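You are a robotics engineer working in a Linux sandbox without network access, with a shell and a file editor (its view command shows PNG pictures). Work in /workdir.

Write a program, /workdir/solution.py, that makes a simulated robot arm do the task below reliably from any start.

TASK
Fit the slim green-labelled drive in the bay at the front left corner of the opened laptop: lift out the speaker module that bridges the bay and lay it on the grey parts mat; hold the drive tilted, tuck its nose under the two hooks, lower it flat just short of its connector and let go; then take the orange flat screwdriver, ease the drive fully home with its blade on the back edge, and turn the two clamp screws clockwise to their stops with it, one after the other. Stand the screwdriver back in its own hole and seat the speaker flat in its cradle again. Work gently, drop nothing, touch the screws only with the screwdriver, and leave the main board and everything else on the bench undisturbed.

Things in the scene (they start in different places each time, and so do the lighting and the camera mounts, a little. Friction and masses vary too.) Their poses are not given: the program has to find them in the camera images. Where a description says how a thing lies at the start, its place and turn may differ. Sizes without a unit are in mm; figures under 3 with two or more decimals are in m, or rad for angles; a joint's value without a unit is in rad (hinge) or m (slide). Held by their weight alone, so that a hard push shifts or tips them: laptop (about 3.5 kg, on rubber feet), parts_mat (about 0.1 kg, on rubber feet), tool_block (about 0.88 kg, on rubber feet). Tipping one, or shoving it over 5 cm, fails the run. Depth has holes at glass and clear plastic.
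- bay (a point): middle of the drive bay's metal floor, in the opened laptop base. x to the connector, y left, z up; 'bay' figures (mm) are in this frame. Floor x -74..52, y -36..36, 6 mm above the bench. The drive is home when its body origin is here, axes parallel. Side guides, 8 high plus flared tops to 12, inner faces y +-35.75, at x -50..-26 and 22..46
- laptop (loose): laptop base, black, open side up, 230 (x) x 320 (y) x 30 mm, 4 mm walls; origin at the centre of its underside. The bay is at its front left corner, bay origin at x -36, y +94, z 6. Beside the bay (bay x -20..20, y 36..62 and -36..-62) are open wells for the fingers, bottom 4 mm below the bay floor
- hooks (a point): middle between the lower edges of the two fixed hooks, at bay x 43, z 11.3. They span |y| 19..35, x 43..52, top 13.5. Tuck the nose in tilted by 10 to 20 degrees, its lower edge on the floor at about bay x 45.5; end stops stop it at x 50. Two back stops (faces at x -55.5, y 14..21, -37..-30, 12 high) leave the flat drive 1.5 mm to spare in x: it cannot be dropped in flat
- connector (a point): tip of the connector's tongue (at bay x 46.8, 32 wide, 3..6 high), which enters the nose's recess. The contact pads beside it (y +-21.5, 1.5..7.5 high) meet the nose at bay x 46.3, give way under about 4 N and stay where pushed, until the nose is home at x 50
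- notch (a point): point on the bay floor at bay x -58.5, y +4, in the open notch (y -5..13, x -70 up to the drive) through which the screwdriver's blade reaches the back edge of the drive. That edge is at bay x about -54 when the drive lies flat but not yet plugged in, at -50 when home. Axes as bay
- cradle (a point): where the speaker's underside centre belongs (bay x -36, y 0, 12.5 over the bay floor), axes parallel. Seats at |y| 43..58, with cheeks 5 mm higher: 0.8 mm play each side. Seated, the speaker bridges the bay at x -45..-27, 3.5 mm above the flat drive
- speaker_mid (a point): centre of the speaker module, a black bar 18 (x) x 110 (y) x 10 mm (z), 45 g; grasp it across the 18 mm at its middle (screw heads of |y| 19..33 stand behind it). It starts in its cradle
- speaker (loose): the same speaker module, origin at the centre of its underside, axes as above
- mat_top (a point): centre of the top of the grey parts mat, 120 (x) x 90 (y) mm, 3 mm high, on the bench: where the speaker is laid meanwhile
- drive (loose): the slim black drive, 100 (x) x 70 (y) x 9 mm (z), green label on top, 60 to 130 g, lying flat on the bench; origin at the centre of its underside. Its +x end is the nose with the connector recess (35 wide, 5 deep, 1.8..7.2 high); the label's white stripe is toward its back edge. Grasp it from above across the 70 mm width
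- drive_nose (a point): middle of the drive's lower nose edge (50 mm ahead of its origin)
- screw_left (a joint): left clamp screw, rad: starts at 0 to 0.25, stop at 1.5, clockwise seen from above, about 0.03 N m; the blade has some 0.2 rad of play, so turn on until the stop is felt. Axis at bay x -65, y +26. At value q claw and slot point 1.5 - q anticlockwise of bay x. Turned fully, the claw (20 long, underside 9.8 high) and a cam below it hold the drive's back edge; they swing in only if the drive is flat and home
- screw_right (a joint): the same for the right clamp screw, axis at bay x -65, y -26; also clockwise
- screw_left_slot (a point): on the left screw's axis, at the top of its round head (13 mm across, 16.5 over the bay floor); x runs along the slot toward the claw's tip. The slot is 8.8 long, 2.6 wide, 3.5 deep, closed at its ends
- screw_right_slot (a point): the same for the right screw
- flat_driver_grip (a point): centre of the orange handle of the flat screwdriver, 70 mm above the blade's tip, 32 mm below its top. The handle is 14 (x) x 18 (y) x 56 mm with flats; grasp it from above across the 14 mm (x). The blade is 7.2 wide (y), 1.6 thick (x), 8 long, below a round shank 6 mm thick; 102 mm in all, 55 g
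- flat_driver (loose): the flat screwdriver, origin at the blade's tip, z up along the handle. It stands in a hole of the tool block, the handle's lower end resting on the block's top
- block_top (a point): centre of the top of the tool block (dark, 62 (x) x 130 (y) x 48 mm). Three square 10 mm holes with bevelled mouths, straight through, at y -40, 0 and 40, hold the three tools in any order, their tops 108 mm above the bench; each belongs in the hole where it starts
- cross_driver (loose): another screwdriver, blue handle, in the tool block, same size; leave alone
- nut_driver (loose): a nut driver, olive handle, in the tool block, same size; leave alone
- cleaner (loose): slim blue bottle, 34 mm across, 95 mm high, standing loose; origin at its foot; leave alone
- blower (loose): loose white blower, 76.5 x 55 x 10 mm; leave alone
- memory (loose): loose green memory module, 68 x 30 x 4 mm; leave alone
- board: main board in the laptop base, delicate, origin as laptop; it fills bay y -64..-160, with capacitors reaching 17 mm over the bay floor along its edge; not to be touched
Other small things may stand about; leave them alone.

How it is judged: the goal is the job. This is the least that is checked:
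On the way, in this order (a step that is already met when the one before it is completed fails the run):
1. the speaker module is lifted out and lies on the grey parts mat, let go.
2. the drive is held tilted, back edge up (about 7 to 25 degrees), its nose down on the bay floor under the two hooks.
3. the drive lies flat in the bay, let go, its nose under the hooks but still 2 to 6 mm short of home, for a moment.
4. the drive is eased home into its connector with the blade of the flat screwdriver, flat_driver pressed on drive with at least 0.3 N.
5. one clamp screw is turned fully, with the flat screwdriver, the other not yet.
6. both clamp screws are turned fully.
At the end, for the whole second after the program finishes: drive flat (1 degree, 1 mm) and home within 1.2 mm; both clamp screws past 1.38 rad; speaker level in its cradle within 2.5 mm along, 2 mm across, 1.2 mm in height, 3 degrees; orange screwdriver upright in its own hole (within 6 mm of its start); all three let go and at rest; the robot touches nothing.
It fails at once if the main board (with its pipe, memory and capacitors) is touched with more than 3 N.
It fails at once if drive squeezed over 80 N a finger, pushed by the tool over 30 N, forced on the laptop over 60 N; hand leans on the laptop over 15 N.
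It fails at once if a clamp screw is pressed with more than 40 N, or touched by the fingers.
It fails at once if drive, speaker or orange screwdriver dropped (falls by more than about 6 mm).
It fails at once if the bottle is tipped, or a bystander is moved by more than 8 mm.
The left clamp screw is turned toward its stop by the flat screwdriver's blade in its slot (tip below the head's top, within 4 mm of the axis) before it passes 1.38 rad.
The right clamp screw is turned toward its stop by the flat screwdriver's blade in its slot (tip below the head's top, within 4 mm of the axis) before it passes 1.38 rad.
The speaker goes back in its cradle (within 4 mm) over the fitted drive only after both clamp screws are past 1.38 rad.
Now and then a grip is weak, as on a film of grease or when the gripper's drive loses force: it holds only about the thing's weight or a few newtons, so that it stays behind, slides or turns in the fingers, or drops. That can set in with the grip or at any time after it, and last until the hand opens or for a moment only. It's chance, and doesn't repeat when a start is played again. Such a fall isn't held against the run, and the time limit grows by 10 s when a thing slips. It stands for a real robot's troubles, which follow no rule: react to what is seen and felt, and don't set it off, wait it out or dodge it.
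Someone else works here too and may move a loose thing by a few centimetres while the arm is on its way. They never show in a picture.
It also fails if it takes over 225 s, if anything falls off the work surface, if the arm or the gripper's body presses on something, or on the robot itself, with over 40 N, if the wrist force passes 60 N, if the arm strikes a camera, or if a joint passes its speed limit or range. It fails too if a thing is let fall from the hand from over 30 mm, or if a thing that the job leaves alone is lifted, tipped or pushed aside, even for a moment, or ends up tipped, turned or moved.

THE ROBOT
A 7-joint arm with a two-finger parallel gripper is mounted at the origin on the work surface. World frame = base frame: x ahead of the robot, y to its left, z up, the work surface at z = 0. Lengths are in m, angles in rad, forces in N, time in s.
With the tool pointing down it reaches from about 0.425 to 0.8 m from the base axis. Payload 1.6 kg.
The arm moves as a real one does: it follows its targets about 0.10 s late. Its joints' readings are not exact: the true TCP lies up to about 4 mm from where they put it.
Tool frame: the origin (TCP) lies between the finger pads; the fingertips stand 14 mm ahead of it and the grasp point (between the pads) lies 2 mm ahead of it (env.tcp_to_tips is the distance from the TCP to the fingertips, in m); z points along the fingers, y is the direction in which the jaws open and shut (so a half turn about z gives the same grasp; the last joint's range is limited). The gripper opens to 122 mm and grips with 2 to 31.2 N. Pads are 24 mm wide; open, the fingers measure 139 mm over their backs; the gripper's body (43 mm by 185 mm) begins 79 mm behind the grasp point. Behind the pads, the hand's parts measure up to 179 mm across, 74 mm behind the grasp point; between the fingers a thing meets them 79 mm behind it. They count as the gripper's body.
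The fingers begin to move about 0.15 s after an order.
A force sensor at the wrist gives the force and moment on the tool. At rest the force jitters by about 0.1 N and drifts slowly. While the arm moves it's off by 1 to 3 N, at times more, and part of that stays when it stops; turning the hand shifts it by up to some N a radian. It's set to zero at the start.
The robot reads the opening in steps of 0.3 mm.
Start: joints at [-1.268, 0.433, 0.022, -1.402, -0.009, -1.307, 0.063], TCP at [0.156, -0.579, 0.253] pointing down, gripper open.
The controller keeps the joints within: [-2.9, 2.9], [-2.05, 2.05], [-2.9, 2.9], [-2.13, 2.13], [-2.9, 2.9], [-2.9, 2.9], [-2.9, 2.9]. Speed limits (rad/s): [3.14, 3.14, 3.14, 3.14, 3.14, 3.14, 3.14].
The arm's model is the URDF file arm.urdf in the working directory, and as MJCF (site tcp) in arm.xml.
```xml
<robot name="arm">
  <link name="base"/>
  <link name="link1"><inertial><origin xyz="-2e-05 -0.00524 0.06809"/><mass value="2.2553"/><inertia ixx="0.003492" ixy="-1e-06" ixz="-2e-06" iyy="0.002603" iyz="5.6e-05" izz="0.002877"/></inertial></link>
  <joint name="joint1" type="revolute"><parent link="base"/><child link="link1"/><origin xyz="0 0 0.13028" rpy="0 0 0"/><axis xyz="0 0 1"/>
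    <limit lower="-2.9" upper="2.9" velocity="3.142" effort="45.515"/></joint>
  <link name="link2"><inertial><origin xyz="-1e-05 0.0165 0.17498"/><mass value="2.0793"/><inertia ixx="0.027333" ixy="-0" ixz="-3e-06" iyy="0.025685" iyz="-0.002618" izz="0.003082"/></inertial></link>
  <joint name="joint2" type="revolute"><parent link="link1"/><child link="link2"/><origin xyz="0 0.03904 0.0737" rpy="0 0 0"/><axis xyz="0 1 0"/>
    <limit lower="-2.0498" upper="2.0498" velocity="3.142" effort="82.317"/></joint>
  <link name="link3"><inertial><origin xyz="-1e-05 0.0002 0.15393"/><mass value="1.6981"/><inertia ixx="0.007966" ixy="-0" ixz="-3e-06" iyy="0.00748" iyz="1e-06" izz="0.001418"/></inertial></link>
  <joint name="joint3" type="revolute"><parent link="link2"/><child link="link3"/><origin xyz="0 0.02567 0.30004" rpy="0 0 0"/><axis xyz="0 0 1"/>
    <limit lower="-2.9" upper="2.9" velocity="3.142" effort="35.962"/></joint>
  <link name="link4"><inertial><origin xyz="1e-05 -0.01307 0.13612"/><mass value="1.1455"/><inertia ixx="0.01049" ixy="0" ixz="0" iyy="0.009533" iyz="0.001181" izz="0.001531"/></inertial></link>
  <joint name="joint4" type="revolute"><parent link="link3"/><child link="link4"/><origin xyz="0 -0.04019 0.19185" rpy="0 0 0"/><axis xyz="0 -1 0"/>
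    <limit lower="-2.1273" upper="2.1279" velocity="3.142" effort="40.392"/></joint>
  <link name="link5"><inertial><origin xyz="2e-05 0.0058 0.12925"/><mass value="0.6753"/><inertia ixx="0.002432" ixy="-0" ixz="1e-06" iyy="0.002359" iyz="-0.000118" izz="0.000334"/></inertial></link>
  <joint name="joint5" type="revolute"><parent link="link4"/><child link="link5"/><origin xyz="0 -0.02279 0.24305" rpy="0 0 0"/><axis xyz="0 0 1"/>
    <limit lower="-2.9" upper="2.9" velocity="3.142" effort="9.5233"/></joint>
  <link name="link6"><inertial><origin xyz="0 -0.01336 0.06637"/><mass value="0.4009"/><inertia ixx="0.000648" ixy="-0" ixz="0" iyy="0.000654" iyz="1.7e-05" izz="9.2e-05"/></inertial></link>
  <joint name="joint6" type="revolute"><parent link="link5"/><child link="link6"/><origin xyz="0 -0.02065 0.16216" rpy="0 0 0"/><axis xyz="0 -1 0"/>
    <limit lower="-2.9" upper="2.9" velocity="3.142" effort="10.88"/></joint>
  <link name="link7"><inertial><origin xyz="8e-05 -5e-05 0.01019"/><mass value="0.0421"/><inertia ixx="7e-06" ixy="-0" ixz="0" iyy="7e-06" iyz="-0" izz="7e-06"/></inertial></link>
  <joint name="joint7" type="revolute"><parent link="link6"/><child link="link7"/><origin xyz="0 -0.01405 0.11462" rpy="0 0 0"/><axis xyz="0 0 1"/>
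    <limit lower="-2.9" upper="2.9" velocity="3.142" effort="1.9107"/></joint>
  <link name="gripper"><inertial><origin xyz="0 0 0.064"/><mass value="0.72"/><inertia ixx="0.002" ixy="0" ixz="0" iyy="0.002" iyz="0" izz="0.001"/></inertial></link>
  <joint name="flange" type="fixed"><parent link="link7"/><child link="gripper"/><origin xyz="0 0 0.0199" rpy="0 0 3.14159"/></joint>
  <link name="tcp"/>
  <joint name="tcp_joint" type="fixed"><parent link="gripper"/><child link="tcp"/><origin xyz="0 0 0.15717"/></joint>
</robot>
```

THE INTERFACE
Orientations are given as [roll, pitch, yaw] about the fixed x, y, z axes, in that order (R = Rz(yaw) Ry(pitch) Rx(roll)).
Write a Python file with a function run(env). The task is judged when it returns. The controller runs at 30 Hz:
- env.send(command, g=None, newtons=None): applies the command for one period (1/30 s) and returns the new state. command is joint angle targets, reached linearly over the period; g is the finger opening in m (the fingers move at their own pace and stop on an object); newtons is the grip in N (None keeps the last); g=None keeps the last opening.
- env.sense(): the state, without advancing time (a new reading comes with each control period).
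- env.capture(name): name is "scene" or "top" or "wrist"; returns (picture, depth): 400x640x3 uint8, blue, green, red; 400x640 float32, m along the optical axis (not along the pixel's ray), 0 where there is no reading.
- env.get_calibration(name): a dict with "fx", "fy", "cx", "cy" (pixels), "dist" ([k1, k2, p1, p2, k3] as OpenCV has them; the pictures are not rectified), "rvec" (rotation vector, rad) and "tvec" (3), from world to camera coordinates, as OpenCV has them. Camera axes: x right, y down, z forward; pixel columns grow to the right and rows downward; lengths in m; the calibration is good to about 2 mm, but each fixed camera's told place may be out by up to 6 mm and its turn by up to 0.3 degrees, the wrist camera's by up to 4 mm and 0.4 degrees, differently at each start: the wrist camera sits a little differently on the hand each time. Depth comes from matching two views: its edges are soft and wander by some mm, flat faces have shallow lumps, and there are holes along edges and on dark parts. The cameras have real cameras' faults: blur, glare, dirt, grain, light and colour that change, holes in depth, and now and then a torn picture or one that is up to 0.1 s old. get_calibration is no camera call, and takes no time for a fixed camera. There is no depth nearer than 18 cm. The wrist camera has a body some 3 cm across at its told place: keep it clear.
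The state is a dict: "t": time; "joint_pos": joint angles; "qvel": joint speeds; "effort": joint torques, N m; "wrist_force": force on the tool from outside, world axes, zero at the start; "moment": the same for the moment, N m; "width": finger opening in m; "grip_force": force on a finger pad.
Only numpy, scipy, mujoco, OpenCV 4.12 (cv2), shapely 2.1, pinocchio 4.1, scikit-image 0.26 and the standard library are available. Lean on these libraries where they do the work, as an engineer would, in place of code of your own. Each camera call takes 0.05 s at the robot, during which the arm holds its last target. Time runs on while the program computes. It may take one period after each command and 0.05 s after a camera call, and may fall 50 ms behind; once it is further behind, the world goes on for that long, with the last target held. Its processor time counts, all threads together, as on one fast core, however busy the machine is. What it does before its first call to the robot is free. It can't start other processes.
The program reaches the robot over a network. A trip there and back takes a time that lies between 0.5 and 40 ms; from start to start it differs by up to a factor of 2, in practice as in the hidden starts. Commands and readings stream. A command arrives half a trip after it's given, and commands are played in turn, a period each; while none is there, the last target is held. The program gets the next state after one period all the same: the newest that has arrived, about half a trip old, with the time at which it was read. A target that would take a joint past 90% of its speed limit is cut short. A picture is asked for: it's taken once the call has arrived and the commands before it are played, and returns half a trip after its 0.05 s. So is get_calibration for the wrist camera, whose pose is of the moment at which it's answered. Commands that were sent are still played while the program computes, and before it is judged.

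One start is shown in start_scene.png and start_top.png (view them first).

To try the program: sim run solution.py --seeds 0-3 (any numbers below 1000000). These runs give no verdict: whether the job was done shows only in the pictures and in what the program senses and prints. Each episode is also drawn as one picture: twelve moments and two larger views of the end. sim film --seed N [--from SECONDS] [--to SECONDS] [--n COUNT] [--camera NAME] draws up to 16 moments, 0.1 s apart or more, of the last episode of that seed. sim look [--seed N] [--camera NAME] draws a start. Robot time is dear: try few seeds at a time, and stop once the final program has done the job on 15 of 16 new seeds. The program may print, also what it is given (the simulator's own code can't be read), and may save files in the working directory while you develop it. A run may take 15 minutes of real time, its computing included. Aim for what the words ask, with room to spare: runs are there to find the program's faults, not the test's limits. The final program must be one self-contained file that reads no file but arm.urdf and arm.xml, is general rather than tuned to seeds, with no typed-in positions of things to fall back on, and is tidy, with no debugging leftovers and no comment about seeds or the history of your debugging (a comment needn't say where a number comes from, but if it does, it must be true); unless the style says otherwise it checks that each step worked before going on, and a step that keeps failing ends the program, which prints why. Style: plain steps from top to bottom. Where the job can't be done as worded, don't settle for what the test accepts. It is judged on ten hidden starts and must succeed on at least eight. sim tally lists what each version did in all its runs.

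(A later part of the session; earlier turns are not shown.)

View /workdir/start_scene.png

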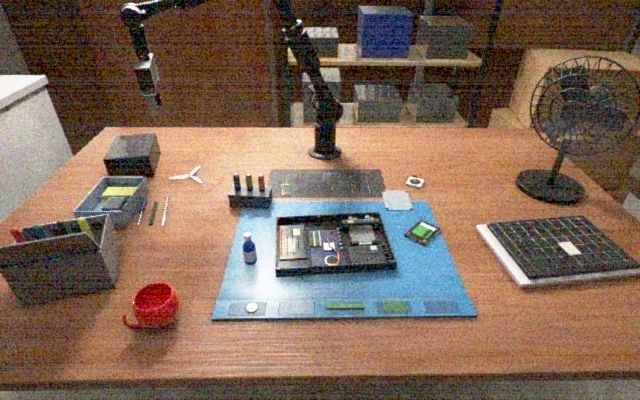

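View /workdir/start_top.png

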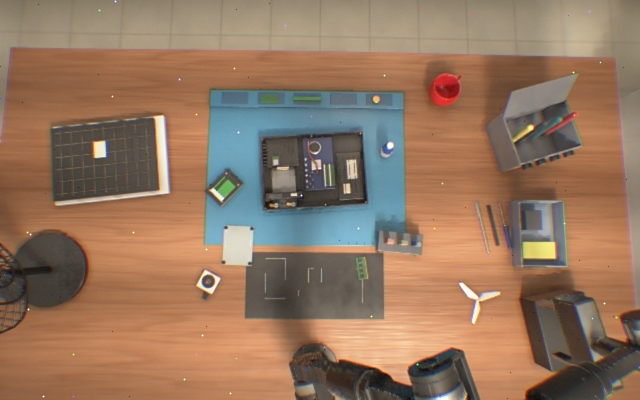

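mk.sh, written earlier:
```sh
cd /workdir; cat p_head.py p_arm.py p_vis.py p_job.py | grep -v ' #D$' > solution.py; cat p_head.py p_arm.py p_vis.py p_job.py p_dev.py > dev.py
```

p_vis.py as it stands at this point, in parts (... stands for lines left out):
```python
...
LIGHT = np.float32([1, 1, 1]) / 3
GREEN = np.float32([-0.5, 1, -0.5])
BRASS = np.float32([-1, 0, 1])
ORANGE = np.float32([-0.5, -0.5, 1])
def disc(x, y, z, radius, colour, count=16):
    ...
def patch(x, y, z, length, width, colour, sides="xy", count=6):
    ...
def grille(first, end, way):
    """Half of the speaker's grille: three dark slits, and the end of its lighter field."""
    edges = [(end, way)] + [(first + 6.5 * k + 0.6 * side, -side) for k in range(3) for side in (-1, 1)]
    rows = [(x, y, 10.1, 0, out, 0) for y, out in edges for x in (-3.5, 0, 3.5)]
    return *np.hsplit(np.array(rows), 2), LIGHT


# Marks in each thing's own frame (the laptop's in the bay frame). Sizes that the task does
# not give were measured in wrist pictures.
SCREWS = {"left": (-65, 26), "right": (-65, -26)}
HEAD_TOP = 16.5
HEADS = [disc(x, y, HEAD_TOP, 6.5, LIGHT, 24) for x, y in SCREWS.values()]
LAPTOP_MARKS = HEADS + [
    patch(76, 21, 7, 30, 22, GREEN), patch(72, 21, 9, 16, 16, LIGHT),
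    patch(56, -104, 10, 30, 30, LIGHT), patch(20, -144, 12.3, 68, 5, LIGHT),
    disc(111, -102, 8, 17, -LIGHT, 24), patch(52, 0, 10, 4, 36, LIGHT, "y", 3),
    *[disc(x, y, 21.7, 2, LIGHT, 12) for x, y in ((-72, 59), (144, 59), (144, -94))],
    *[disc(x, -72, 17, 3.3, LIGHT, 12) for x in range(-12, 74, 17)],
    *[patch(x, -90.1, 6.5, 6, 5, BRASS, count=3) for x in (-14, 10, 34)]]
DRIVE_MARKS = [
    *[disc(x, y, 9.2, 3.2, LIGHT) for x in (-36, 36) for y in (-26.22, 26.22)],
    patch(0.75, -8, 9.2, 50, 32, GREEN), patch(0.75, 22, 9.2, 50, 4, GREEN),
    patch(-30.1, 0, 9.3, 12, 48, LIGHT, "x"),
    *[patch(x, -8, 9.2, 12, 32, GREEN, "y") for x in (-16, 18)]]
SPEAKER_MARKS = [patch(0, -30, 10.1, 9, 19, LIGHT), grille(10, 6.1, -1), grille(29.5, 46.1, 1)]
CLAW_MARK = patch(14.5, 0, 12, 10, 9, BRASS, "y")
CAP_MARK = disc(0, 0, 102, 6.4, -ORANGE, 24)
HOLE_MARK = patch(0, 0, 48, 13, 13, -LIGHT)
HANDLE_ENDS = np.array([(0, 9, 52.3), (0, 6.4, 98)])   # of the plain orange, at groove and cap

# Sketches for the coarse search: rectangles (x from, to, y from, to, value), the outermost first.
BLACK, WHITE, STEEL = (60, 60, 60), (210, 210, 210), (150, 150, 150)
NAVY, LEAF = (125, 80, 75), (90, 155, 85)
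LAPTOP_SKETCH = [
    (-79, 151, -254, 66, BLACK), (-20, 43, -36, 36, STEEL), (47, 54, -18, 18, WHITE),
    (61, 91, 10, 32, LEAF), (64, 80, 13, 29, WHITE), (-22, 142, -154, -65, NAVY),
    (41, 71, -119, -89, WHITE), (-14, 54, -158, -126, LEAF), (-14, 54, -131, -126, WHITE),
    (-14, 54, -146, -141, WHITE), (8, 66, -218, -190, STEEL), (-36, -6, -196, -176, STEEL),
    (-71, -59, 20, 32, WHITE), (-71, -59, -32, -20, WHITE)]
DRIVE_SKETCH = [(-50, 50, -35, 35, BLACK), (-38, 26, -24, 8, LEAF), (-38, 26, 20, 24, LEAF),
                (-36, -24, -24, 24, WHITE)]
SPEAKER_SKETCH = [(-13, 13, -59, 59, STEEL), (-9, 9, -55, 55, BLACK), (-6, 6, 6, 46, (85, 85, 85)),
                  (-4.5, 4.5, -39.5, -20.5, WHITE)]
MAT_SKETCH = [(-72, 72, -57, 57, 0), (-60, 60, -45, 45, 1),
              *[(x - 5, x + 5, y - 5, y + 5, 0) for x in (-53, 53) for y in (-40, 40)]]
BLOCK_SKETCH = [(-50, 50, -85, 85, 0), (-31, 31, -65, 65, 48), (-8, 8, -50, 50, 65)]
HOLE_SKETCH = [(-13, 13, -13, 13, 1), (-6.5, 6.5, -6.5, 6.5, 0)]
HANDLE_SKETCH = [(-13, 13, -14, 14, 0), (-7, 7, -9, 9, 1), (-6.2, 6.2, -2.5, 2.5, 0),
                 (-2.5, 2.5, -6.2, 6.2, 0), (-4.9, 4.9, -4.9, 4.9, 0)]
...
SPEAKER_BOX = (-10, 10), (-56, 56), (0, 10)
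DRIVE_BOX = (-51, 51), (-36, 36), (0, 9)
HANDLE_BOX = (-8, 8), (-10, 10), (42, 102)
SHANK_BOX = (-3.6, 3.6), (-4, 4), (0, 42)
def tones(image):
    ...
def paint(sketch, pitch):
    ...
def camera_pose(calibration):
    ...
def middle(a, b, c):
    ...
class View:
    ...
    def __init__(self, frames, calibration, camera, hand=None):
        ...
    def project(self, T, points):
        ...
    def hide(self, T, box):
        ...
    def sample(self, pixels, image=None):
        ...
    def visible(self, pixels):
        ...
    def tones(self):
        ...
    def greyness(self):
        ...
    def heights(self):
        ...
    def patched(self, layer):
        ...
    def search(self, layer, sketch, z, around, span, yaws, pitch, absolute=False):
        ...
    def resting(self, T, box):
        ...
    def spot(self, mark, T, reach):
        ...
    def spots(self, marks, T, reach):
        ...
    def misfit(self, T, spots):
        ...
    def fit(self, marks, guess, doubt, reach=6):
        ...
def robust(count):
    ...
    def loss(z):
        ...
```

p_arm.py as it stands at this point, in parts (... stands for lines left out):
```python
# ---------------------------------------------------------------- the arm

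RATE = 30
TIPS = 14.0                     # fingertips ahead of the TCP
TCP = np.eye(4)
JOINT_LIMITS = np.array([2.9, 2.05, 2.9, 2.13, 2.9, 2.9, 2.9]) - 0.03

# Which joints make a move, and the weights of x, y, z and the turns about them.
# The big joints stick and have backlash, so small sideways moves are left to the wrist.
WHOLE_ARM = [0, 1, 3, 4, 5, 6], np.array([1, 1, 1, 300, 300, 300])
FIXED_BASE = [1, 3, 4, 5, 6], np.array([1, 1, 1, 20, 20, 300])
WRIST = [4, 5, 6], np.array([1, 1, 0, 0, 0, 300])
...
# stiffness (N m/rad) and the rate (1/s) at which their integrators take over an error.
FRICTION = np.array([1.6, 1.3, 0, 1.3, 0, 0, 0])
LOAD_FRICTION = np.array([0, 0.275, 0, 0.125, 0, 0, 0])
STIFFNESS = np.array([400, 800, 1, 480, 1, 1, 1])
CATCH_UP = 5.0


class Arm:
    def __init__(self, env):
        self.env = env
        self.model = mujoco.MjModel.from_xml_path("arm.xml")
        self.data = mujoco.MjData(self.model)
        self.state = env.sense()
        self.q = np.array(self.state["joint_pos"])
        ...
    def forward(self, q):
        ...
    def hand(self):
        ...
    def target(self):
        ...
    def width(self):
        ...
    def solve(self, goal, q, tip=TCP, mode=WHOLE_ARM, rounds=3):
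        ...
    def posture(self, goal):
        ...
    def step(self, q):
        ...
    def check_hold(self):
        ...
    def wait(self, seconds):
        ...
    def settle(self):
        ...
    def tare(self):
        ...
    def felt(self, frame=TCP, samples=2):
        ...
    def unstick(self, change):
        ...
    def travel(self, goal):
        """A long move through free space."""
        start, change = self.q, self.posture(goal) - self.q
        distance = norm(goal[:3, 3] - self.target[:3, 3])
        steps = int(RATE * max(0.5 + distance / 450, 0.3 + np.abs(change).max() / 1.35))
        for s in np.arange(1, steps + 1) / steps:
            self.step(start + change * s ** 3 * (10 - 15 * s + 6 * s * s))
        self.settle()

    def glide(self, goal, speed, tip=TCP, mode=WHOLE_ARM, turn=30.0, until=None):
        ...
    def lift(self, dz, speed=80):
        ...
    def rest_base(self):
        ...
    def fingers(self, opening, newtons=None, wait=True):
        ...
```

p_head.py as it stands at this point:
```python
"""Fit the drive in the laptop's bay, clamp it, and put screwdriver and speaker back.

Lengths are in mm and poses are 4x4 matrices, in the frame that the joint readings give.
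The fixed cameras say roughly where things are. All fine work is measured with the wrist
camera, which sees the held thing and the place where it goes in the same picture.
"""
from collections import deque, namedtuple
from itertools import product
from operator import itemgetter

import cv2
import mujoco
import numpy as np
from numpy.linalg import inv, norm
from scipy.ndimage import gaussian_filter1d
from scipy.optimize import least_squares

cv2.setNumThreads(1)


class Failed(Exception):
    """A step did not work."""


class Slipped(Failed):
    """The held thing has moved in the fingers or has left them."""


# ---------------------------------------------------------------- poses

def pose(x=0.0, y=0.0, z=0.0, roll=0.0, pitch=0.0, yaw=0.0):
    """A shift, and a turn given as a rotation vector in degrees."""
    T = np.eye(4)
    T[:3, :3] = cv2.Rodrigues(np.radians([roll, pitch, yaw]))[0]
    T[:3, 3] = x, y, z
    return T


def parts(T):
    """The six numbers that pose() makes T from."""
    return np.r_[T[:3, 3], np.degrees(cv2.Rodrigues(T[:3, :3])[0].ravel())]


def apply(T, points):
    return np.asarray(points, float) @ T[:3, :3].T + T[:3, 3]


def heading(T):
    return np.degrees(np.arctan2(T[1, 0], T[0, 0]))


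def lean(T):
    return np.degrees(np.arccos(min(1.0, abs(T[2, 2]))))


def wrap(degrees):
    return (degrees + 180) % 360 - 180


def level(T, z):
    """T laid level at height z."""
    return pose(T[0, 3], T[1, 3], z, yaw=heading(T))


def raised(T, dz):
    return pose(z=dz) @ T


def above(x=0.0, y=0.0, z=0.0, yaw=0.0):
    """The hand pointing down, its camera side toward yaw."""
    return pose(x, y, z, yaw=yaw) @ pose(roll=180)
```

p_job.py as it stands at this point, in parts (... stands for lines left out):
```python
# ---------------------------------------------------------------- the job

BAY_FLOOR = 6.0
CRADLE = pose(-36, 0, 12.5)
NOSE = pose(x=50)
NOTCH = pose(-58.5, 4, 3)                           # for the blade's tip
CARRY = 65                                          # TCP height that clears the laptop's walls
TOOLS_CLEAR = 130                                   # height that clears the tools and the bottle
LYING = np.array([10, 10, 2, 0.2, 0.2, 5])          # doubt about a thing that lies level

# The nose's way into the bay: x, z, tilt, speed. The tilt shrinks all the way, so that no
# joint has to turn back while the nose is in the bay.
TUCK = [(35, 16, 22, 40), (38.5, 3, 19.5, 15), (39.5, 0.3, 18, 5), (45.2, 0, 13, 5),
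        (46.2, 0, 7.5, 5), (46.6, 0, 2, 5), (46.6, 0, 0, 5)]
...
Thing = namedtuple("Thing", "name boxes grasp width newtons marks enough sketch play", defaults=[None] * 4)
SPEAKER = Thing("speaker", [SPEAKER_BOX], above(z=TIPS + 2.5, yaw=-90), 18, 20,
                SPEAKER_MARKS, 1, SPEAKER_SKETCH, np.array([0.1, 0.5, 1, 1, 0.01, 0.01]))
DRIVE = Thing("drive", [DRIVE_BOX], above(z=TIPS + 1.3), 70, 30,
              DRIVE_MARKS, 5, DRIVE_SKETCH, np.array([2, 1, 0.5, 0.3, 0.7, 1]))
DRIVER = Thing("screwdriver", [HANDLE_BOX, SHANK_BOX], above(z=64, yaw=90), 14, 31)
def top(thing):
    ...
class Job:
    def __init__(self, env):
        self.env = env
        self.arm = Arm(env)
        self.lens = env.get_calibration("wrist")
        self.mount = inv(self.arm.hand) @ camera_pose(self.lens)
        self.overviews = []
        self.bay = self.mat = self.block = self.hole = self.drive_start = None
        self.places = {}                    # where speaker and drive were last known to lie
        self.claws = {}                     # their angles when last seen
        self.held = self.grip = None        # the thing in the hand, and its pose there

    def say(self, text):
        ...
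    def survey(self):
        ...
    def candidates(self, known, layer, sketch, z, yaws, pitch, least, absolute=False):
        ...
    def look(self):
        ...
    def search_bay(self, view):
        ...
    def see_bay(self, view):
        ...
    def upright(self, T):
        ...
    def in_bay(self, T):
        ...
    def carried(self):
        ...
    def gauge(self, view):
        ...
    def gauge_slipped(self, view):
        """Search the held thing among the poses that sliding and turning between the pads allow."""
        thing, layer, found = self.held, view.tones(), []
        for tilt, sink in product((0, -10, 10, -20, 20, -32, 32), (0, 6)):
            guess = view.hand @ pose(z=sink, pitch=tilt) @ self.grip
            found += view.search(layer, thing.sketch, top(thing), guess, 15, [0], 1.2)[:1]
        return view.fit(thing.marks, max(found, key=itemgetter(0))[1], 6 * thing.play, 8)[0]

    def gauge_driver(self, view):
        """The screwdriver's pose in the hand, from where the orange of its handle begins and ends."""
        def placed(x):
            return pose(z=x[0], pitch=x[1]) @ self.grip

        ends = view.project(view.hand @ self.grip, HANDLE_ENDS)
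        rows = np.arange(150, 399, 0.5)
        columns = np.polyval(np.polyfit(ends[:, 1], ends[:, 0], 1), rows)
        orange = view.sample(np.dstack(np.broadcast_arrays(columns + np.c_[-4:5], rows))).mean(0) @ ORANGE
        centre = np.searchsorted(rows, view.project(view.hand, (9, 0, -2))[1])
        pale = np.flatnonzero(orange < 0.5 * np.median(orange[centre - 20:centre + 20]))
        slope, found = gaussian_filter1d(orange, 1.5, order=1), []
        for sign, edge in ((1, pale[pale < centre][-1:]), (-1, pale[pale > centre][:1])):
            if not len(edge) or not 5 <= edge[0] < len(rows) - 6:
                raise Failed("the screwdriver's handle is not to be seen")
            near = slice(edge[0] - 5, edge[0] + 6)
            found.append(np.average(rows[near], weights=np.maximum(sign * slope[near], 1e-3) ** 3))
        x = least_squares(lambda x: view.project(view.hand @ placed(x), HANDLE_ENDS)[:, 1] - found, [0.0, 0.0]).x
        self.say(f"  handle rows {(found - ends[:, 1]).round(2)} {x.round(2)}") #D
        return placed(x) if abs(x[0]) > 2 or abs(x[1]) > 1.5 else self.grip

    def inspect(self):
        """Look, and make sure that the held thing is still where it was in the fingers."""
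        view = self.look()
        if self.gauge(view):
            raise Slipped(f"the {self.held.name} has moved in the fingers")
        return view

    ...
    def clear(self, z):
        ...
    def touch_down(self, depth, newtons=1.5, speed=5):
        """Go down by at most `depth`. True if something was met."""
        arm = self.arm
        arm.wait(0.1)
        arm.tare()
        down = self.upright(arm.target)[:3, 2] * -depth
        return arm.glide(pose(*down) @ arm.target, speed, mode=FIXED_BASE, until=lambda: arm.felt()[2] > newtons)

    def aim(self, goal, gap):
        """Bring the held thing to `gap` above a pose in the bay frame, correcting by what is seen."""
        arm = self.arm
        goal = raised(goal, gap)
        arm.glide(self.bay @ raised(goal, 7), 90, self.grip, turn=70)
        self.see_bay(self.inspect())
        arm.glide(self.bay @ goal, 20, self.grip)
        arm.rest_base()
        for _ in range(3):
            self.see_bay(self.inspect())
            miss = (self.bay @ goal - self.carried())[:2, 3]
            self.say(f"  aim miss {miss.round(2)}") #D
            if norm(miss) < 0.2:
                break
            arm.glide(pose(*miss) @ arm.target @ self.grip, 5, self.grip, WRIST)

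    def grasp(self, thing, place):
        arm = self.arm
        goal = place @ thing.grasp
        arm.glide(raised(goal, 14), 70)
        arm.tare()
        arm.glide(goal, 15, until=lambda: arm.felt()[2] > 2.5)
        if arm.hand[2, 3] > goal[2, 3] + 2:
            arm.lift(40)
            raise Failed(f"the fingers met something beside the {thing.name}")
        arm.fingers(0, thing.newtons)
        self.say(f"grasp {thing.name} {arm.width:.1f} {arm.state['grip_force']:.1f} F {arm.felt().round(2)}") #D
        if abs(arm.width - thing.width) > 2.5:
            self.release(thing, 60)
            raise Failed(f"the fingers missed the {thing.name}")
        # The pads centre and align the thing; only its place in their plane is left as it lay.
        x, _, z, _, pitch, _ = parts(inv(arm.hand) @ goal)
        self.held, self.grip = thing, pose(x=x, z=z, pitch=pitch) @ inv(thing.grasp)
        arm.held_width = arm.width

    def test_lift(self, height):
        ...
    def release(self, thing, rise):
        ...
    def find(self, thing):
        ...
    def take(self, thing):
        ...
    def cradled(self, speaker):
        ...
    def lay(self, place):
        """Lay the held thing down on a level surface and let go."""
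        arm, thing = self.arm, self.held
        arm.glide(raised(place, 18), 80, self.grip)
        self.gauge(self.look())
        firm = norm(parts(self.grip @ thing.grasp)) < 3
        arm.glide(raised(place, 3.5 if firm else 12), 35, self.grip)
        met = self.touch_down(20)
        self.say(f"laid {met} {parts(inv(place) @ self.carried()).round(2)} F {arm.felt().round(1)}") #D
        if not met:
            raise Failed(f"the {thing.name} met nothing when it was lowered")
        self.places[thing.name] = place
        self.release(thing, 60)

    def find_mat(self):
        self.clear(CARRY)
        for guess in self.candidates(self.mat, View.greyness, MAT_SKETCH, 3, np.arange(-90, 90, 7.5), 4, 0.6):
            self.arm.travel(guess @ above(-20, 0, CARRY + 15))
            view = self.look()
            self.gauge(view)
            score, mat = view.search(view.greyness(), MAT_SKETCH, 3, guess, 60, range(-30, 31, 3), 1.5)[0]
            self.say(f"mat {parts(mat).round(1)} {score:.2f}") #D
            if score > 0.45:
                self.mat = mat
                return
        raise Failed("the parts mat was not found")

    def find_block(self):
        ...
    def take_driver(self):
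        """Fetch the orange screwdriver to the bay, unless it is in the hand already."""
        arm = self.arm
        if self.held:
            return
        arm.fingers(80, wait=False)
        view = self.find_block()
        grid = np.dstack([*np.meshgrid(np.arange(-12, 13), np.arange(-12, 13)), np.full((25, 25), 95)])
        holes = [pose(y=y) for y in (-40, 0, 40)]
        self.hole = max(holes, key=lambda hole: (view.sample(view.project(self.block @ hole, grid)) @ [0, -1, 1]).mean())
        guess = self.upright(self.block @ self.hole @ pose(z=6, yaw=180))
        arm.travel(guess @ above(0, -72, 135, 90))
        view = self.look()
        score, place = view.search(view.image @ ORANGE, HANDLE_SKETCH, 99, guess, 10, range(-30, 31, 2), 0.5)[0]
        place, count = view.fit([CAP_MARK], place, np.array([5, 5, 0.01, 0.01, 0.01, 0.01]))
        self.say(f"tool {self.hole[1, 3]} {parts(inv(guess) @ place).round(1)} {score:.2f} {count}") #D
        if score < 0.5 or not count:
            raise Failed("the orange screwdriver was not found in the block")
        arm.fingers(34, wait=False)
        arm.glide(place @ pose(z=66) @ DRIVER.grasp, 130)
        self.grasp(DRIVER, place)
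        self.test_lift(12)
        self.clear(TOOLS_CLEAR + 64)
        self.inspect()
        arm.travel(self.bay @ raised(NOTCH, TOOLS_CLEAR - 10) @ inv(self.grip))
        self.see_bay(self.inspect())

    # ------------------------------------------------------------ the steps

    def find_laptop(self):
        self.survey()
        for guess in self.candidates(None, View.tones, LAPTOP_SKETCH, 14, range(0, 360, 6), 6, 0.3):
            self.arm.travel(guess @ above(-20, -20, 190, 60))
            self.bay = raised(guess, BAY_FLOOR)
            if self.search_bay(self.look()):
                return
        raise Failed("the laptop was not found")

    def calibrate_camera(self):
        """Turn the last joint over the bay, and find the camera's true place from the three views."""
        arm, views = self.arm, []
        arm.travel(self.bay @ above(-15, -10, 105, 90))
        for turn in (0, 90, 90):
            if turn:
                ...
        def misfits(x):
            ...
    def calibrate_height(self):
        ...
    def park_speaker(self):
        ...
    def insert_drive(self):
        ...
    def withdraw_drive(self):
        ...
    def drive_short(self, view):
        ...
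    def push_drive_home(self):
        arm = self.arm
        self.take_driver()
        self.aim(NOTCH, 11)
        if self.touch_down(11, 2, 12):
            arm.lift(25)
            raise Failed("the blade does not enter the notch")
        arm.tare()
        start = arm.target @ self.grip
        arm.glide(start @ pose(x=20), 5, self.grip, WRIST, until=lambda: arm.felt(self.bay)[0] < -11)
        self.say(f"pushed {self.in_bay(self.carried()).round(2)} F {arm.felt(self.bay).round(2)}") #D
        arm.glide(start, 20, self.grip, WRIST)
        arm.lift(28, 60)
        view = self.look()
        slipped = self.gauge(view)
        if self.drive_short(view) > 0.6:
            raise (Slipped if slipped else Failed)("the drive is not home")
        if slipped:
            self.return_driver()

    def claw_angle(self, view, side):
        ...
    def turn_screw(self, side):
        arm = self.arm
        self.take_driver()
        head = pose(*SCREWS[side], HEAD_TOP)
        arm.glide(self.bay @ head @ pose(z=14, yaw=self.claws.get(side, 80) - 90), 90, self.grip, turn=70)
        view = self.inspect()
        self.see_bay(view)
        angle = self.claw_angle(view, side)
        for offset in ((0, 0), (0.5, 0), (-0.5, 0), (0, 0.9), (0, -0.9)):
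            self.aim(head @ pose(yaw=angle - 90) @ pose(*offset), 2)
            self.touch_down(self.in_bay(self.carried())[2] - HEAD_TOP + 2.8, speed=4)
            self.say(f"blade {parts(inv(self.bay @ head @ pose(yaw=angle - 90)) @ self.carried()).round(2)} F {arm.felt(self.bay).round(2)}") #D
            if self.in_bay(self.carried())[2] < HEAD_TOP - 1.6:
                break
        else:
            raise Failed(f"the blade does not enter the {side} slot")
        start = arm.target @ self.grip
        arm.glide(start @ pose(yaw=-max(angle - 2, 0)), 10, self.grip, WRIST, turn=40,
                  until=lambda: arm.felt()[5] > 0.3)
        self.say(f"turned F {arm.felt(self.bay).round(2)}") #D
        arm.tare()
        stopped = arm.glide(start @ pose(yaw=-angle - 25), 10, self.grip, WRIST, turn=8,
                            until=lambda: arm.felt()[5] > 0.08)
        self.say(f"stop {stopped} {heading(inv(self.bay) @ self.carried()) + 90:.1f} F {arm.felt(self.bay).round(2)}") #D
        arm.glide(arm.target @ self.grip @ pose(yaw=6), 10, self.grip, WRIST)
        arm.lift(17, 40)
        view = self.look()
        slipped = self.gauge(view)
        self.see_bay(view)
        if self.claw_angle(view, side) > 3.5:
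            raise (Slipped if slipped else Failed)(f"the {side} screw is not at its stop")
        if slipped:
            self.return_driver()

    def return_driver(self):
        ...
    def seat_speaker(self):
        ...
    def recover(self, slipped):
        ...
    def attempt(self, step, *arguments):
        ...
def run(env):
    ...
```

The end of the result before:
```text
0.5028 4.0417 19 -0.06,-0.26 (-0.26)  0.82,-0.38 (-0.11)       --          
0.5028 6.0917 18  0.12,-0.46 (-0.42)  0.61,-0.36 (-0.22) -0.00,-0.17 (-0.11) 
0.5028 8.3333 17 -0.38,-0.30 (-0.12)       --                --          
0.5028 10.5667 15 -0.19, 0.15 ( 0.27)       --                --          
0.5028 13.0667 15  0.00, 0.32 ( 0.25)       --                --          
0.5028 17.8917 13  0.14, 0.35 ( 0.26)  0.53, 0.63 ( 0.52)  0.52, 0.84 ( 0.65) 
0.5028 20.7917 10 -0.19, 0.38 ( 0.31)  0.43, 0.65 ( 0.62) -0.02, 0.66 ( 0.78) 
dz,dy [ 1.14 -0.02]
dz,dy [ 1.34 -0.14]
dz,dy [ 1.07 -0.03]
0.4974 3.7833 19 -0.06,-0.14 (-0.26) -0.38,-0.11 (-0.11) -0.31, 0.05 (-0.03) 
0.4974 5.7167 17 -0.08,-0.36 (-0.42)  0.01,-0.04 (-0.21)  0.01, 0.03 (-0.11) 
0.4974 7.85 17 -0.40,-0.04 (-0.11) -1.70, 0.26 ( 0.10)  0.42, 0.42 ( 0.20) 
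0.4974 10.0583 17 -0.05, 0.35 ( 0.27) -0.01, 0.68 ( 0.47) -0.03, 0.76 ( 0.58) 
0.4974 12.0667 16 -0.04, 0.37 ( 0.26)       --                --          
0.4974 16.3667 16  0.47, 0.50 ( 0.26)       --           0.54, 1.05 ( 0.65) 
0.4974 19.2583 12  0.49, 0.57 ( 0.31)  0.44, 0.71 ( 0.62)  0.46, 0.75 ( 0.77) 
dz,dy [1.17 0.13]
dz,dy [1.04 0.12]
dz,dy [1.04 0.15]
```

```bash
cd /workdir; cat > ed.py <<'E'
def sub(fn,*pairs):
    s=open(fn).read()
    for a,b in zip(pairs[::2],pairs[1::2]):
        assert s.count(a)==1,(s.count(a),a)
        s=s.replace(a,b)
    open(fn,'w').write(s)
def cut(fn,a,b,new):
    s=open(fn).read(); i=s.index(a); j=s.index(b,i); open(fn,'w').write(s[:i]+new+s[j:])
E
python3 - <<'E'
from ed import *
sub('p_vis.py',"(x, y, 10.1, 0, out, 0)","(x, y, 11.1, 0, out, 0)","patch(0, -30, 10.1,","patch(0, -30, 11.1,",
"CLAW_MARK =","MAT_MARKS = [disc(x, y, 3, 5.5, -LIGHT) for x in (-53, 53) for y in (-39.7, 39.7)]\nCLAW_MARK =")
sub('p_arm.py',"JOINT_LIMITS = np.array([2.9, 2.05, 2.9, 2.13, 2.9, 2.9, 2.9]) - 0.03","JOINT_LIMITS = np.array([2.9, 2.049, 2.9, 2.127, 2.9, 2.9, 2.9]) - 0.012\nNEAREST = 442.0                 # from the base, for a hand that points down at the bench",
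"class Arm:",'''def within_reach(hand):
    """The hand pose, leant outward about its fingertips if the elbow could not fold far enough."""
    x, y = hand[:2, 3]
    angle = np.degrees(max(0.0, NEAREST - np.hypot(x, y)) / 300)
    tips = pose(*apply(hand, (0, 0, TIPS)))
    return raised(tips @ pose(0, 0, 0, *angle * np.array([-y, x]) / np.hypot(x, y)) @ inv(tips) @ hand, 0.3 * angle)


class Arm:''',
"start, change = self.q, self.posture(goal) - self.q","start, change = self.q, self.posture(within_reach(goal)) - self.q")
sub('p_head.py',"import gaussian_filter1d","import gaussian_filter1d, grey_closing")
cut('p_job.py',"    def gauge_driver","    def inspect",'''    def handle_rows(self, view):
        """Picture rows at which the plain orange of the held screwdriver's handle begins and ends."""
        ends = view.project(view.hand @ self.grip, HANDLE_ENDS)
        rows = np.arange(150, 399, 0.5)
        columns = np.polyval(np.polyfit(ends[:, 1], ends[:, 0], 1), rows)
        orange = view.sample(np.dstack(np.broadcast_arrays(columns + np.c_[-4:5], rows))).mean(0) @ ORANGE
        centre = np.searchsorted(rows, view.project(view.hand, (9, 0, -2))[1])
        orange[centre:] = grey_closing(orange[centre:], 21)     # bridges the highlight on the top edge
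        pale = np.flatnonzero(orange < 0.5 * np.median(orange[centre - 20:centre + 20]))
        slope, found = gaussian_filter1d(orange, 1.5, order=1), []
        for sign, edge in ((1, pale[pale < centre][-1:]), (-1, pale[pale > centre][:1])):
            if not len(edge) or not 5 <= edge[0] < len(rows) - 6:
                raise Failed("the screwdriver's handle is not to be seen")
            near = slice(edge[0] - 5, edge[0] + 6)
            found.append(np.average(rows[near], weights=np.maximum(sign * slope[near], 1e-3) ** 3))
        return np.array(found)

    def gauge_driver(self, view):
        """The screwdriver's pose in the hand: as before, or slid and turned to explain the handle."""
        def misfit(x):
            return view.project(view.hand @ pose(z=x[0], pitch=x[1]) @ self.grip, HANDLE_ENDS)[:, 1] - rows

        rows = self.handle_rows(view)
        self.say(f"  handle rows {-misfit([0, 0]).round(2)}") #D
        if (np.abs(misfit([0, 0])) < (2.5, 4)).all():
            return self.grip
        slide, turn = least_squares(misfit, [0.0, 0.0]).x
        self.say(f"  slid {slide:.1f} {turn:.1f}") #D
        return pose(z=slide, pitch=turn) @ self.grip

''')
sub('p_job.py','''        arm.travel(self.bay @ raised(NOTCH, TOOLS_CLEAR - 10) @ inv(self.grip))
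        self.see_bay(self.inspect())
''','''        arm.travel(self.bay @ raised(NOTCH, TOOLS_CLEAR - 10) @ inv(self.grip))
        self.see_bay(self.inspect())

    def sound_notch(self):
        """Touch the notch's floor with the blade, to learn exactly where its tip is."""
        arm = self.arm
        self.aim(NOTCH, 14, 0.5)
        blocked = self.touch_down(10.5, 2, 15)
        if blocked or not self.touch_down(8):
            raise Failed("the blade does not find the notch's floor")
        height = self.in_bay(self.carried())[2]
        self.grip = self.grip @ pose(z=-height)
        arm.lift(3, 15)
        view = self.look()
        groove = self.handle_rows(view)[0]
        self.say(f"notch {height:.2f} {self.handle_rows(view) - view.project(view.hand @ self.grip, HANDLE_ENDS)[:, 1]}") #D
        shift = least_squares(lambda x: view.project(view.hand @ pose(*x) @ self.grip, HANDLE_ENDS[0])[1] - groove, [0.0]).x
        self.grip = pose(*np.clip(0.5 * shift, -1, 1)) @ self.grip
        self.sounded = True
''',
"        self.grasp(DRIVER, place)\n","        self.grasp(DRIVER, place)\n        self.sounded = False\n",
"        self.held = self.grip = None ","        self.sounded = False                # whether the held blade's tip has been found by touch\n        self.held = self.grip = None ",
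"NOTCH = pose(-58.5, 4, 3)                           # for the blade's tip","NOTCH = pose(-58.5, 4)",
"def aim(self, goal, gap):","def aim(self, goal, gap, tolerance=0.2):","if norm(miss) < 0.2:","if norm(miss) < tolerance:",
'''        self.aim(NOTCH, 11)
        if self.touch_down(11, 2, 12):
            arm.lift(25)
            raise Failed("the blade does not enter the notch")
''','''        self.sound_notch()
''',
'''        self.take_driver()
        head = pose''','''        self.take_driver()
        if not self.sounded:
            self.sound_notch()
            arm.lift(28, 60)
        head = pose''',
"- HEAD_TOP + 2.8, speed=4)","- HEAD_TOP + 3.0, speed=4)",
'''        goal = place @ thing.grasp
        arm.glide(raised(goal, 14), 70)''','''        goal = within_reach(place @ thing.grasp)
        arm.glide(raised(goal, 14), 70)''',
"parts(inv(arm.hand) @ goal)","parts(inv(arm.hand) @ place @ thing.grasp)",
'''        arm.glide(raised(place, 18), 80, self.grip)
        self.gauge(self.look())
        firm = norm(parts(self.grip @ thing.grasp)) < 3
        arm.glide(raised(place, 3.5 if firm else 12), 35, self.grip)''','''        arm.glide(raised(within_reach(place @ inv(self.grip)), 18), 110)
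        self.gauge(self.look())
        firm = norm(parts(self.grip @ thing.grasp)) < 3
        arm.glide(raised(within_reach(place @ inv(self.grip)), 3 if firm else 12), 35)''',
'''            self.arm.travel(guess @ above(-20, 0, CARRY + 15))''','''            beside = [guess @ above(-20, y, CARRY + 15) for y in (-85, 85)]     # so that the hand hides none of it
            self.arm.travel(max(beside, key=lambda hand: norm(hand[:2, 3])))''',
'''            self.say(f"mat {parts(mat).round(1)} {score:.2f}") #D
            if score > 0.45:''','''            mat, count = view.fit(MAT_MARKS, mat, LYING)
            self.say(f"mat {parts(mat).round(1)} {score:.2f} {count}") #D
            if score > 0.6 or count >= 3:''',
)
E
sh mk.sh; sim run dev.py --seeds 0,11 > o.txt; grep -vE "   (bay|aim|search)|drive in hand" o.txt
```

```text
seed 0: ran (175.49 s, 2.96 s of it while the program computed)
  peaks (forces smoothed over 0.04 s; joint_speed as a share of its limit): {'wrist_N': 6.8, 'joint_speed': 0.72}
  printed:
    TAG 0.5028
      10.1 s  calibrated [ 2.06 -2.23  0.   -0.24  0.09  0.    1.82 -2.16 -0.    0.23  0.09  0.05] 0.09
      15.4 s  fingertips 0.28 F [-0.6 -0.3  4.4 -0.   0.2 -0. ]
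      17.4 s  speaker [ 0.2   0.07  0.   -0.    0.    0.  ] 3
      20.2 s  grasp speaker 17.8 20.0 F [-0.08  0.02  0.1   0.01  0.01  0.  ]
      20.4 s    speaker in hand [-0.23 -0.5   0.39 -0.54 -0.   -0.  ] 3 [ 0.51  0.23 -0.4   0.    0.55  0.  ]
      21.5 s    speaker in hand [-0.06 -0.   -0.    0.01 -0.   -0.  ] 3 [ 0.52  0.29 -0.39  0.    0.54  0.  ]
      24.3 s    speaker in hand [ 0.15  0.17 -0.11 -0.08  0.    0.  ] 3 [ 0.32  0.14 -0.28  0.    0.62  0.  ]
      24.3 s  mat [332.1 359.2  -0.8   0.    0.1  -7.8] 0.82 3
      26.4 s    speaker in hand [ 0.07 -0.01  0.02  0.11  0.    0.  ] 3 [ 0.37  0.06 -0.29  0.    0.51  0.  ]
      28.3 s  laid True [-0.03 -0.14  1.5  -0.01  0.03 -0.04] F [-1.2 -0.8  4.7 -0.2  0.1  0. ]
      30.4 s  speaker on mat [0.46 0.46 0.65 0.15 0.   0.03] 3
      32.9 s  find drive 0.90 7 [610.03 283.76   0.68   0.32  -0.33  24.43] -0.9 0.2
      34.2 s  drive [609.59 284.01   0.42   0.27  -0.25  24.47] 7
      36.9 s  grasp drive 69.8 30.0 F [-0.21  0.05  0.3  -0.    0.   -0.  ]
      41.3 s  nose [30.33 -1.02 46.1   0.28 24.99 -0.28] F [ 0.04  0.01  0.02 -0.01 -0.    0.  ]
      43.0 s  nose [35.18  0.39 16.09  0.02 21.96  0.07] F [ 0.38 -0.37 -0.09 -0.01  0.02 -0.01]
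      44.7 s  nose [38.65  0.35  3.32 -0.04 19.44  0.07] F [-0.02 -0.35 -0.64 -0.03  0.05 -0.  ]
      46.0 s  nose [39.62 -0.03  0.75  0.02 17.85 -0.08] F [-0.28 -0.41  0.34 -0.03  0.12 -0.01]
      47.9 s  nose [44.85  0.23  0.59 -0.03 12.49  0.06] F [-0.95 -0.57  3.17 -0.1   0.29 -0.03]
      49.6 s  nose [45.45  0.45  0.34 -0.22  7.17  0.14] F [-1.91 -0.67  4.37 -0.16  0.42 -0.05]
      51.4 s  nose [46.06  0.52  0.49  0.03  1.94  0.06] F [-2.71 -0.5   3.6  -0.18  0.54 -0.05]
      52.5 s  flat F [-3.27 -0.31  3.45 -0.19  0.66 -0.05]
      54.6 s  drive in bay [-3.8   0.5   0.36 -0.04  0.19 -0.07] 7
      58.7 s  block [ 387.5 -359.8    0.     0.     0.   -34. ] 0.95
      60.1 s  tool 40.0 [ 0.4 -1.3  0.  -0.   0.   2. ] 0.88 1
      64.8 s  grasp screwdriver 14.0 31.0 F [-0.05 -0.26  0.45 -0.01 -0.   -0.  ]
      66.4 s    handle rows [-0.28  0.47]
      68.3 s    handle rows [-0.36  0.41]
      71.5 s    handle rows [-0.34  0.68]
      73.6 s    handle rows [-9.54  0.71]
      73.6 s    slid 8.5 9.1
      73.6 s  push_drive_home: the screwdriver has moved in the fingers
      78.7 s    handle rows [ 9.17 -0.16]
      78.7 s    slid -5.7 -7.9
      78.7 s  block [ 388.6 -358.9    0.     0.     0.   -34. ] 0.93
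      82.0 s    handle rows [-0.   -0.08]
      82.0 s  hole [  -0.8    0.1   -0.     0.7    0.4 -180. ] 0.81 1
      88.0 s  stood [-0.06 -0.15  3.38 -0.05 -0.   -0.02] F [-0.7  0.4  4.6  0.1  0.1 -0. ]
      92.7 s  block [ 388.6 -359.6    0.     0.     0.   -34. ] 0.94
      94.0 s  tool 40.0 [ 1.4 -0.1  0.   0.   0.   0. ] 0.88 1
      98.7 s  grasp screwdriver 14.0 31.0 F [ 0.51  0.02 -0.07 -0.   -0.02  0.01]
     100.2 s    handle rows [-0.36  0.45]
     102.1 s    handle rows [-0.39  0.45]
     105.3 s    handle rows [-0.38  0.72]
     107.4 s    handle rows [-9.57  0.68]
     107.4 s    slid 8.5 9.2
     107.4 s  push_drive_home: the screwdriver has moved in the fingers
     112.5 s    handle rows [ 9.17 -0.15]
     112.5 s    slid -5.7 -7.9
     112.5 s  block [ 386.9 -359.2    0.     0.     0.   -34. ] 0.91
     115.7 s    handle rows [ 0.01 -0.11]
     115.7 s  hole [   0.4    1.6    0.     0.8    0.5 -180. ] 0.76 1
     121.6 s  stood [-0.05 -0.07  3.32 -0.04  0.   -0.12] F [-0.3  0.5  4.8  0.1  0.1 -0. ]
     126.1 s  block [ 388.  -358.3    0.     0.     0.   -34. ] 0.94
     127.3 s  tool 40.0 [0.3 1.3 0.  0.  0.  0. ] 0.89 1
     132.1 s  grasp screwdriver 14.0 31.0 F [ 0.15  0.43  0.02  0.02  0.   -0.  ]
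     133.8 s    handle rows [1.3  2.69]
     135.7 s    handle rows [1.09 2.54]
     138.9 s    handle rows [0.61 2.84]
     141.1 s    handle rows [-7.94  2.81]
     141.1 s    slid 6.7 8.6
     141.1 s  push_drive_home: the screwdriver has moved in the fingers
     146.1 s    handle rows [ 9.03 -0.16]
     146.1 s    slid -6.0 -7.8
     146.1 s  block [ 388. -359.    0.    0.    0.  -34.] 0.94
     149.5 s    handle rows [ 0.05 -0.2 ]
     149.5 s  hole [  -0.6    1.     0.     0.8    0.5 -180. ] 0.80 1
     154.8 s  stood [-0.08 -0.02  5.32 -0.05  0.02 -0.09] F [-0.8  1.5  4.8  0.2  0.2  0. ]
     159.2 s  block [ 387.9 -359.8    0.     0.     0.   -34. ] 0.94
     160.5 s  tool 40.0 [ 1.2 -1.6 -0.   0.   0.   0. ] 0.87 1
     165.4 s  grasp screwdriver 14.0 31.0 F [-0.05 -0.41 -0.6  -0.01  0.01 -0.01]
     167.0 s    handle rows [-0.04  0.95]
     168.8 s    handle rows [-0.16  0.79]
     171.8 s    handle rows [-0.44  1.14]
     174.0 s    handle rows [-9.22  1.21]
     174.0 s    slid 8.2 9.1
     174.0 s  push_drive_home: the screwdriver has moved in the fingers
     174.0 s  Stopped: push_drive_home keeps failing: the screwdriver has moved in the fingers
seed 11: ran (147.2 s, 3.41 s of it while the program computed)
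  peaks (forces smoothed over 0.04 s; joint_speed as a share of its limit): {'wrist_N': 11.92, 'joint_speed': 0.71}
  printed:
    TAG 0.4974
      10.3 s  calibrated [ 3.06 -2.43 -0.    0.27  0.09  0.    2.85 -3.28  0.11 -0.19 -0.15  0.05] 0.08
      14.6 s  fingertips 2.74 F [-1.  -0.1  4.4 -0.1  0.2 -0. ]
      16.6 s  speaker [ 0.6   0.42 -0.   -0.    0.    0.  ] 2
      19.3 s  grasp speaker 17.8 20.0 F [ 0.24  0.32  0.24  0.   -0.01  0.01]
      19.5 s    speaker in hand [-0.01 -0.1  -0.04  0.1  -0.   -0.  ] 1 [ 0.09  0.01  0.06  0.   -0.11  0.  ]
      20.6 s    speaker in hand [-0.   -0.01  0.01  0.   -0.   -0.  ] 1 [ 0.1   0.02  0.05  0.   -0.11  0.  ]
      23.6 s    speaker in hand [ 0.07  0.01 -0.22 -0.61  0.    0.  ] 3 [-0.09 -0.05  0.27 -0.    0.5  -0.  ]
      23.6 s  mat [553.9 363.8  -0.6   0.1  -0.2   6.1] 0.94 4
      25.7 s    speaker in hand [0.03 0.01 0.04 0.13 0.   0.  ] 3 [-0.06 -0.08  0.22 -0.    0.37 -0.  ]
      27.7 s  laid True [-0.03  0.02  0.7   0.04  0.03  0.  ] F [-0.   0.2  3.3  0.   0.  -0. ]
      29.9 s  speaker on mat [ 0.28  0.05  0.37  0.06  0.   -0.04] 3
      32.5 s  find drive 0.92 9 [373.31 223.83   0.81   0.37  -0.14  29.75] 1.1 0.5
      33.8 s  drive [373.17 223.63   0.62   0.17  -0.08  29.75] 9
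      36.5 s  grasp drive 69.5 30.0 F [ 0.16  0.06 -0.06  0.01 -0.   -0.  ]
      40.9 s  nose [30.05 -0.61 45.2   0.11 25.14  0.02] F [ 0.03 -0.02  0.08  0.   -0.   -0.  ]
      42.6 s  nose [35.37  0.52 16.21  0.06 21.99  0.05] F [ 0.09 -0.36  0.32  0.01  0.03 -0.01]
      44.3 s  nose [38.58 -0.05  3.19  0.05 19.48  0.04] F [-0.19 -0.21  0.41  0.    0.06 -0.  ]
      45.7 s  nose [39.53 -0.08  0.36 -0.05 18.02 -0.03] F [-0.31 -0.61  0.03  0.    0.08 -0.01]
      47.4 s  nose [44.5  -0.11 -0.08  0.   12.98  0.03] F [-1.54 -0.39  1.61 -0.    0.35 -0.  ]
      49.2 s  nose [45.14 -0.04 -0.68 -0.08  7.61 -0.  ] F [-4.15 -0.49  2.74 -0.08  0.81 -0.01]
      51.1 s  nose [46.23  0.09 -1.01  0.04  2.52  0.08] F [-5.08 -0.97  0.89 -0.15  1.04 -0.02]
      52.1 s  flat F [-4.33 -0.53  1.32 -0.08  0.93  0.01]
      54.3 s  drive in bay [-3.34  0.26  0.31 -0.1   0.4  -0.06] 7
      58.3 s  block [ 419.3 -417.2    0.     0.     0.   -24.5] 0.93
      59.6 s  tool 40.0 [ 1.4 -1.   0.   0.   0.  -2. ] 0.87 1
      64.4 s  grasp screwdriver 14.0 31.0 F [ 0.03 -0.47  0.06 -0.01  0.01 -0.  ]
      66.0 s    handle rows [0.53 0.93]
      67.9 s    handle rows [0.57 0.78]
      71.2 s    handle rows [0.65 1.11]
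      73.2 s    handle rows [0.6  1.15]
      74.1 s    handle rows [0.52 1.06]
      77.9 s  notch -0.89 [-0.24825138 -0.34491356]
      81.7 s  pushed [-49.51   3.91   1.69  -0.09  -1.62  -0.09] F [-11.68   0.89   3.23   0.15   2.73  -0.  ]
      84.4 s    handle rows [-0.12 -0.35]
      84.4 s  drive in bay [ 0.19  0.31  0.19  0.02  0.03 -0.01] 8
      86.1 s    handle rows [-0.09 -0.14]
      86.1 s  claw left 80 80.8
      86.9 s    handle rows [-0.18 -0.13]
      88.0 s    handle rows [-0.33 -0.13]
      89.8 s  blade [ 0.09  0.05 -2.98 -0.02  0.01 -0.02] F [ 0.28  0.32  0.3  -0.   -0.   -0.01]
      92.2 s  turned F [ 0.56 -1.15 -0.13  0.02  0.01  0.02]
      96.0 s  stop False -25.0 F [-0.61  1.13  0.41  0.27  0.08  0.  ]
      98.4 s    handle rows [0.15 0.39]
      98.4 s  claw left 0 0.3
     101.2 s    handle rows [ 0.02 -0.07]
     101.2 s  claw right 86 85.7
     102.3 s    handle rows [-0.01 -0.06]
     103.3 s    handle rows [-0.16 -0.12]
     105.0 s  blade [ 0.02  0.1  -2.98 -0.01  0.    0.05] F [ 0.45  0.11 -0.   -0.   -0.   -0.01]
     107.5 s  turned F [ 1.23 -1.19 -0.18  0.04 -0.01  0.03]
     111.3 s  stop False -24.9 F [-0.53 -0.57 -0.48  0.01 -0.06  0.01]
     113.2 s    handle rows [-0.04  0.2 ]
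     113.2 s  claw right 0 0.2
     116.9 s    handle rows [-0.1  -0.64]
     116.9 s  block [ 420.1 -416.     0.     0.     0.   -22.5] 0.92
     120.3 s    handle rows [-0.11 -0.78]
     120.3 s  hole [  -0.6   -0.7   -0.     0.7    0.4 -180. ] 0.84 1
     125.4 s  stood [ 0.01  0.01  6.82 -0.05  0.01  0.  ] F [-0.6  0.9  4.4  0.1  0.1  0. ]
     130.5 s  find speaker 0.62 1 [554.12 365.48   4.29  -6.14   4.62  90.98] 4.3 6.9
     132.5 s  speaker [553.81 364.83   3.38  -6.19   4.61  92.34] 3
     135.4 s  grasp speaker 18.1 19.3 F [-0.04 -0.9   1.01 -0.15 -0.03 -0.01]
     135.6 s    speaker in hand [0.13 0.42 0.25 0.19 0.   0.  ] 1 [-0.19 -0.13 -0.1  -0.   -0.13 -0.  ]
     136.6 s    speaker in hand [ 0.19  0.28 -0.56  0.25  0.    0.  ] 2 [-0.4  -0.32  0.46 -0.   -0.38 -0.  ]
     139.8 s    speaker in hand [ 0.09  0.03 -0.41  0.19  0.    0.  ] 1 [-0.37 -0.41  0.87 -0.   -0.58 -0.  ]
     140.8 s    speaker in hand [ 0.02  0.02 -0.08  0.03  0.    0.  ] 1 [-0.38 -0.43  0.94 -0.   -0.6  -0.  ]
     141.8 s    speaker in hand [ 0.01  0.01 -0.01 -0.    0.    0.  ] 1 [-0.39 -0.43  0.96 -0.   -0.6  -0.  ]
     143.7 s  seated [-0.01  0.07  0.24 -0.03 -0.   -0.  ] F [-0.82 -0.05  4.7   0.01  0.25 -0.03]
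     145.6 s  speaker in cradle [ 1.06 -0.11  0.24 -0.17  0.    0.01] 3
     145.6 s  Done.
seed 0 drawn, picture: /workdir/pics/film_27_0.png
seed 11 drawn, picture: /workdir/pics/film_27_11.png
2 run
```

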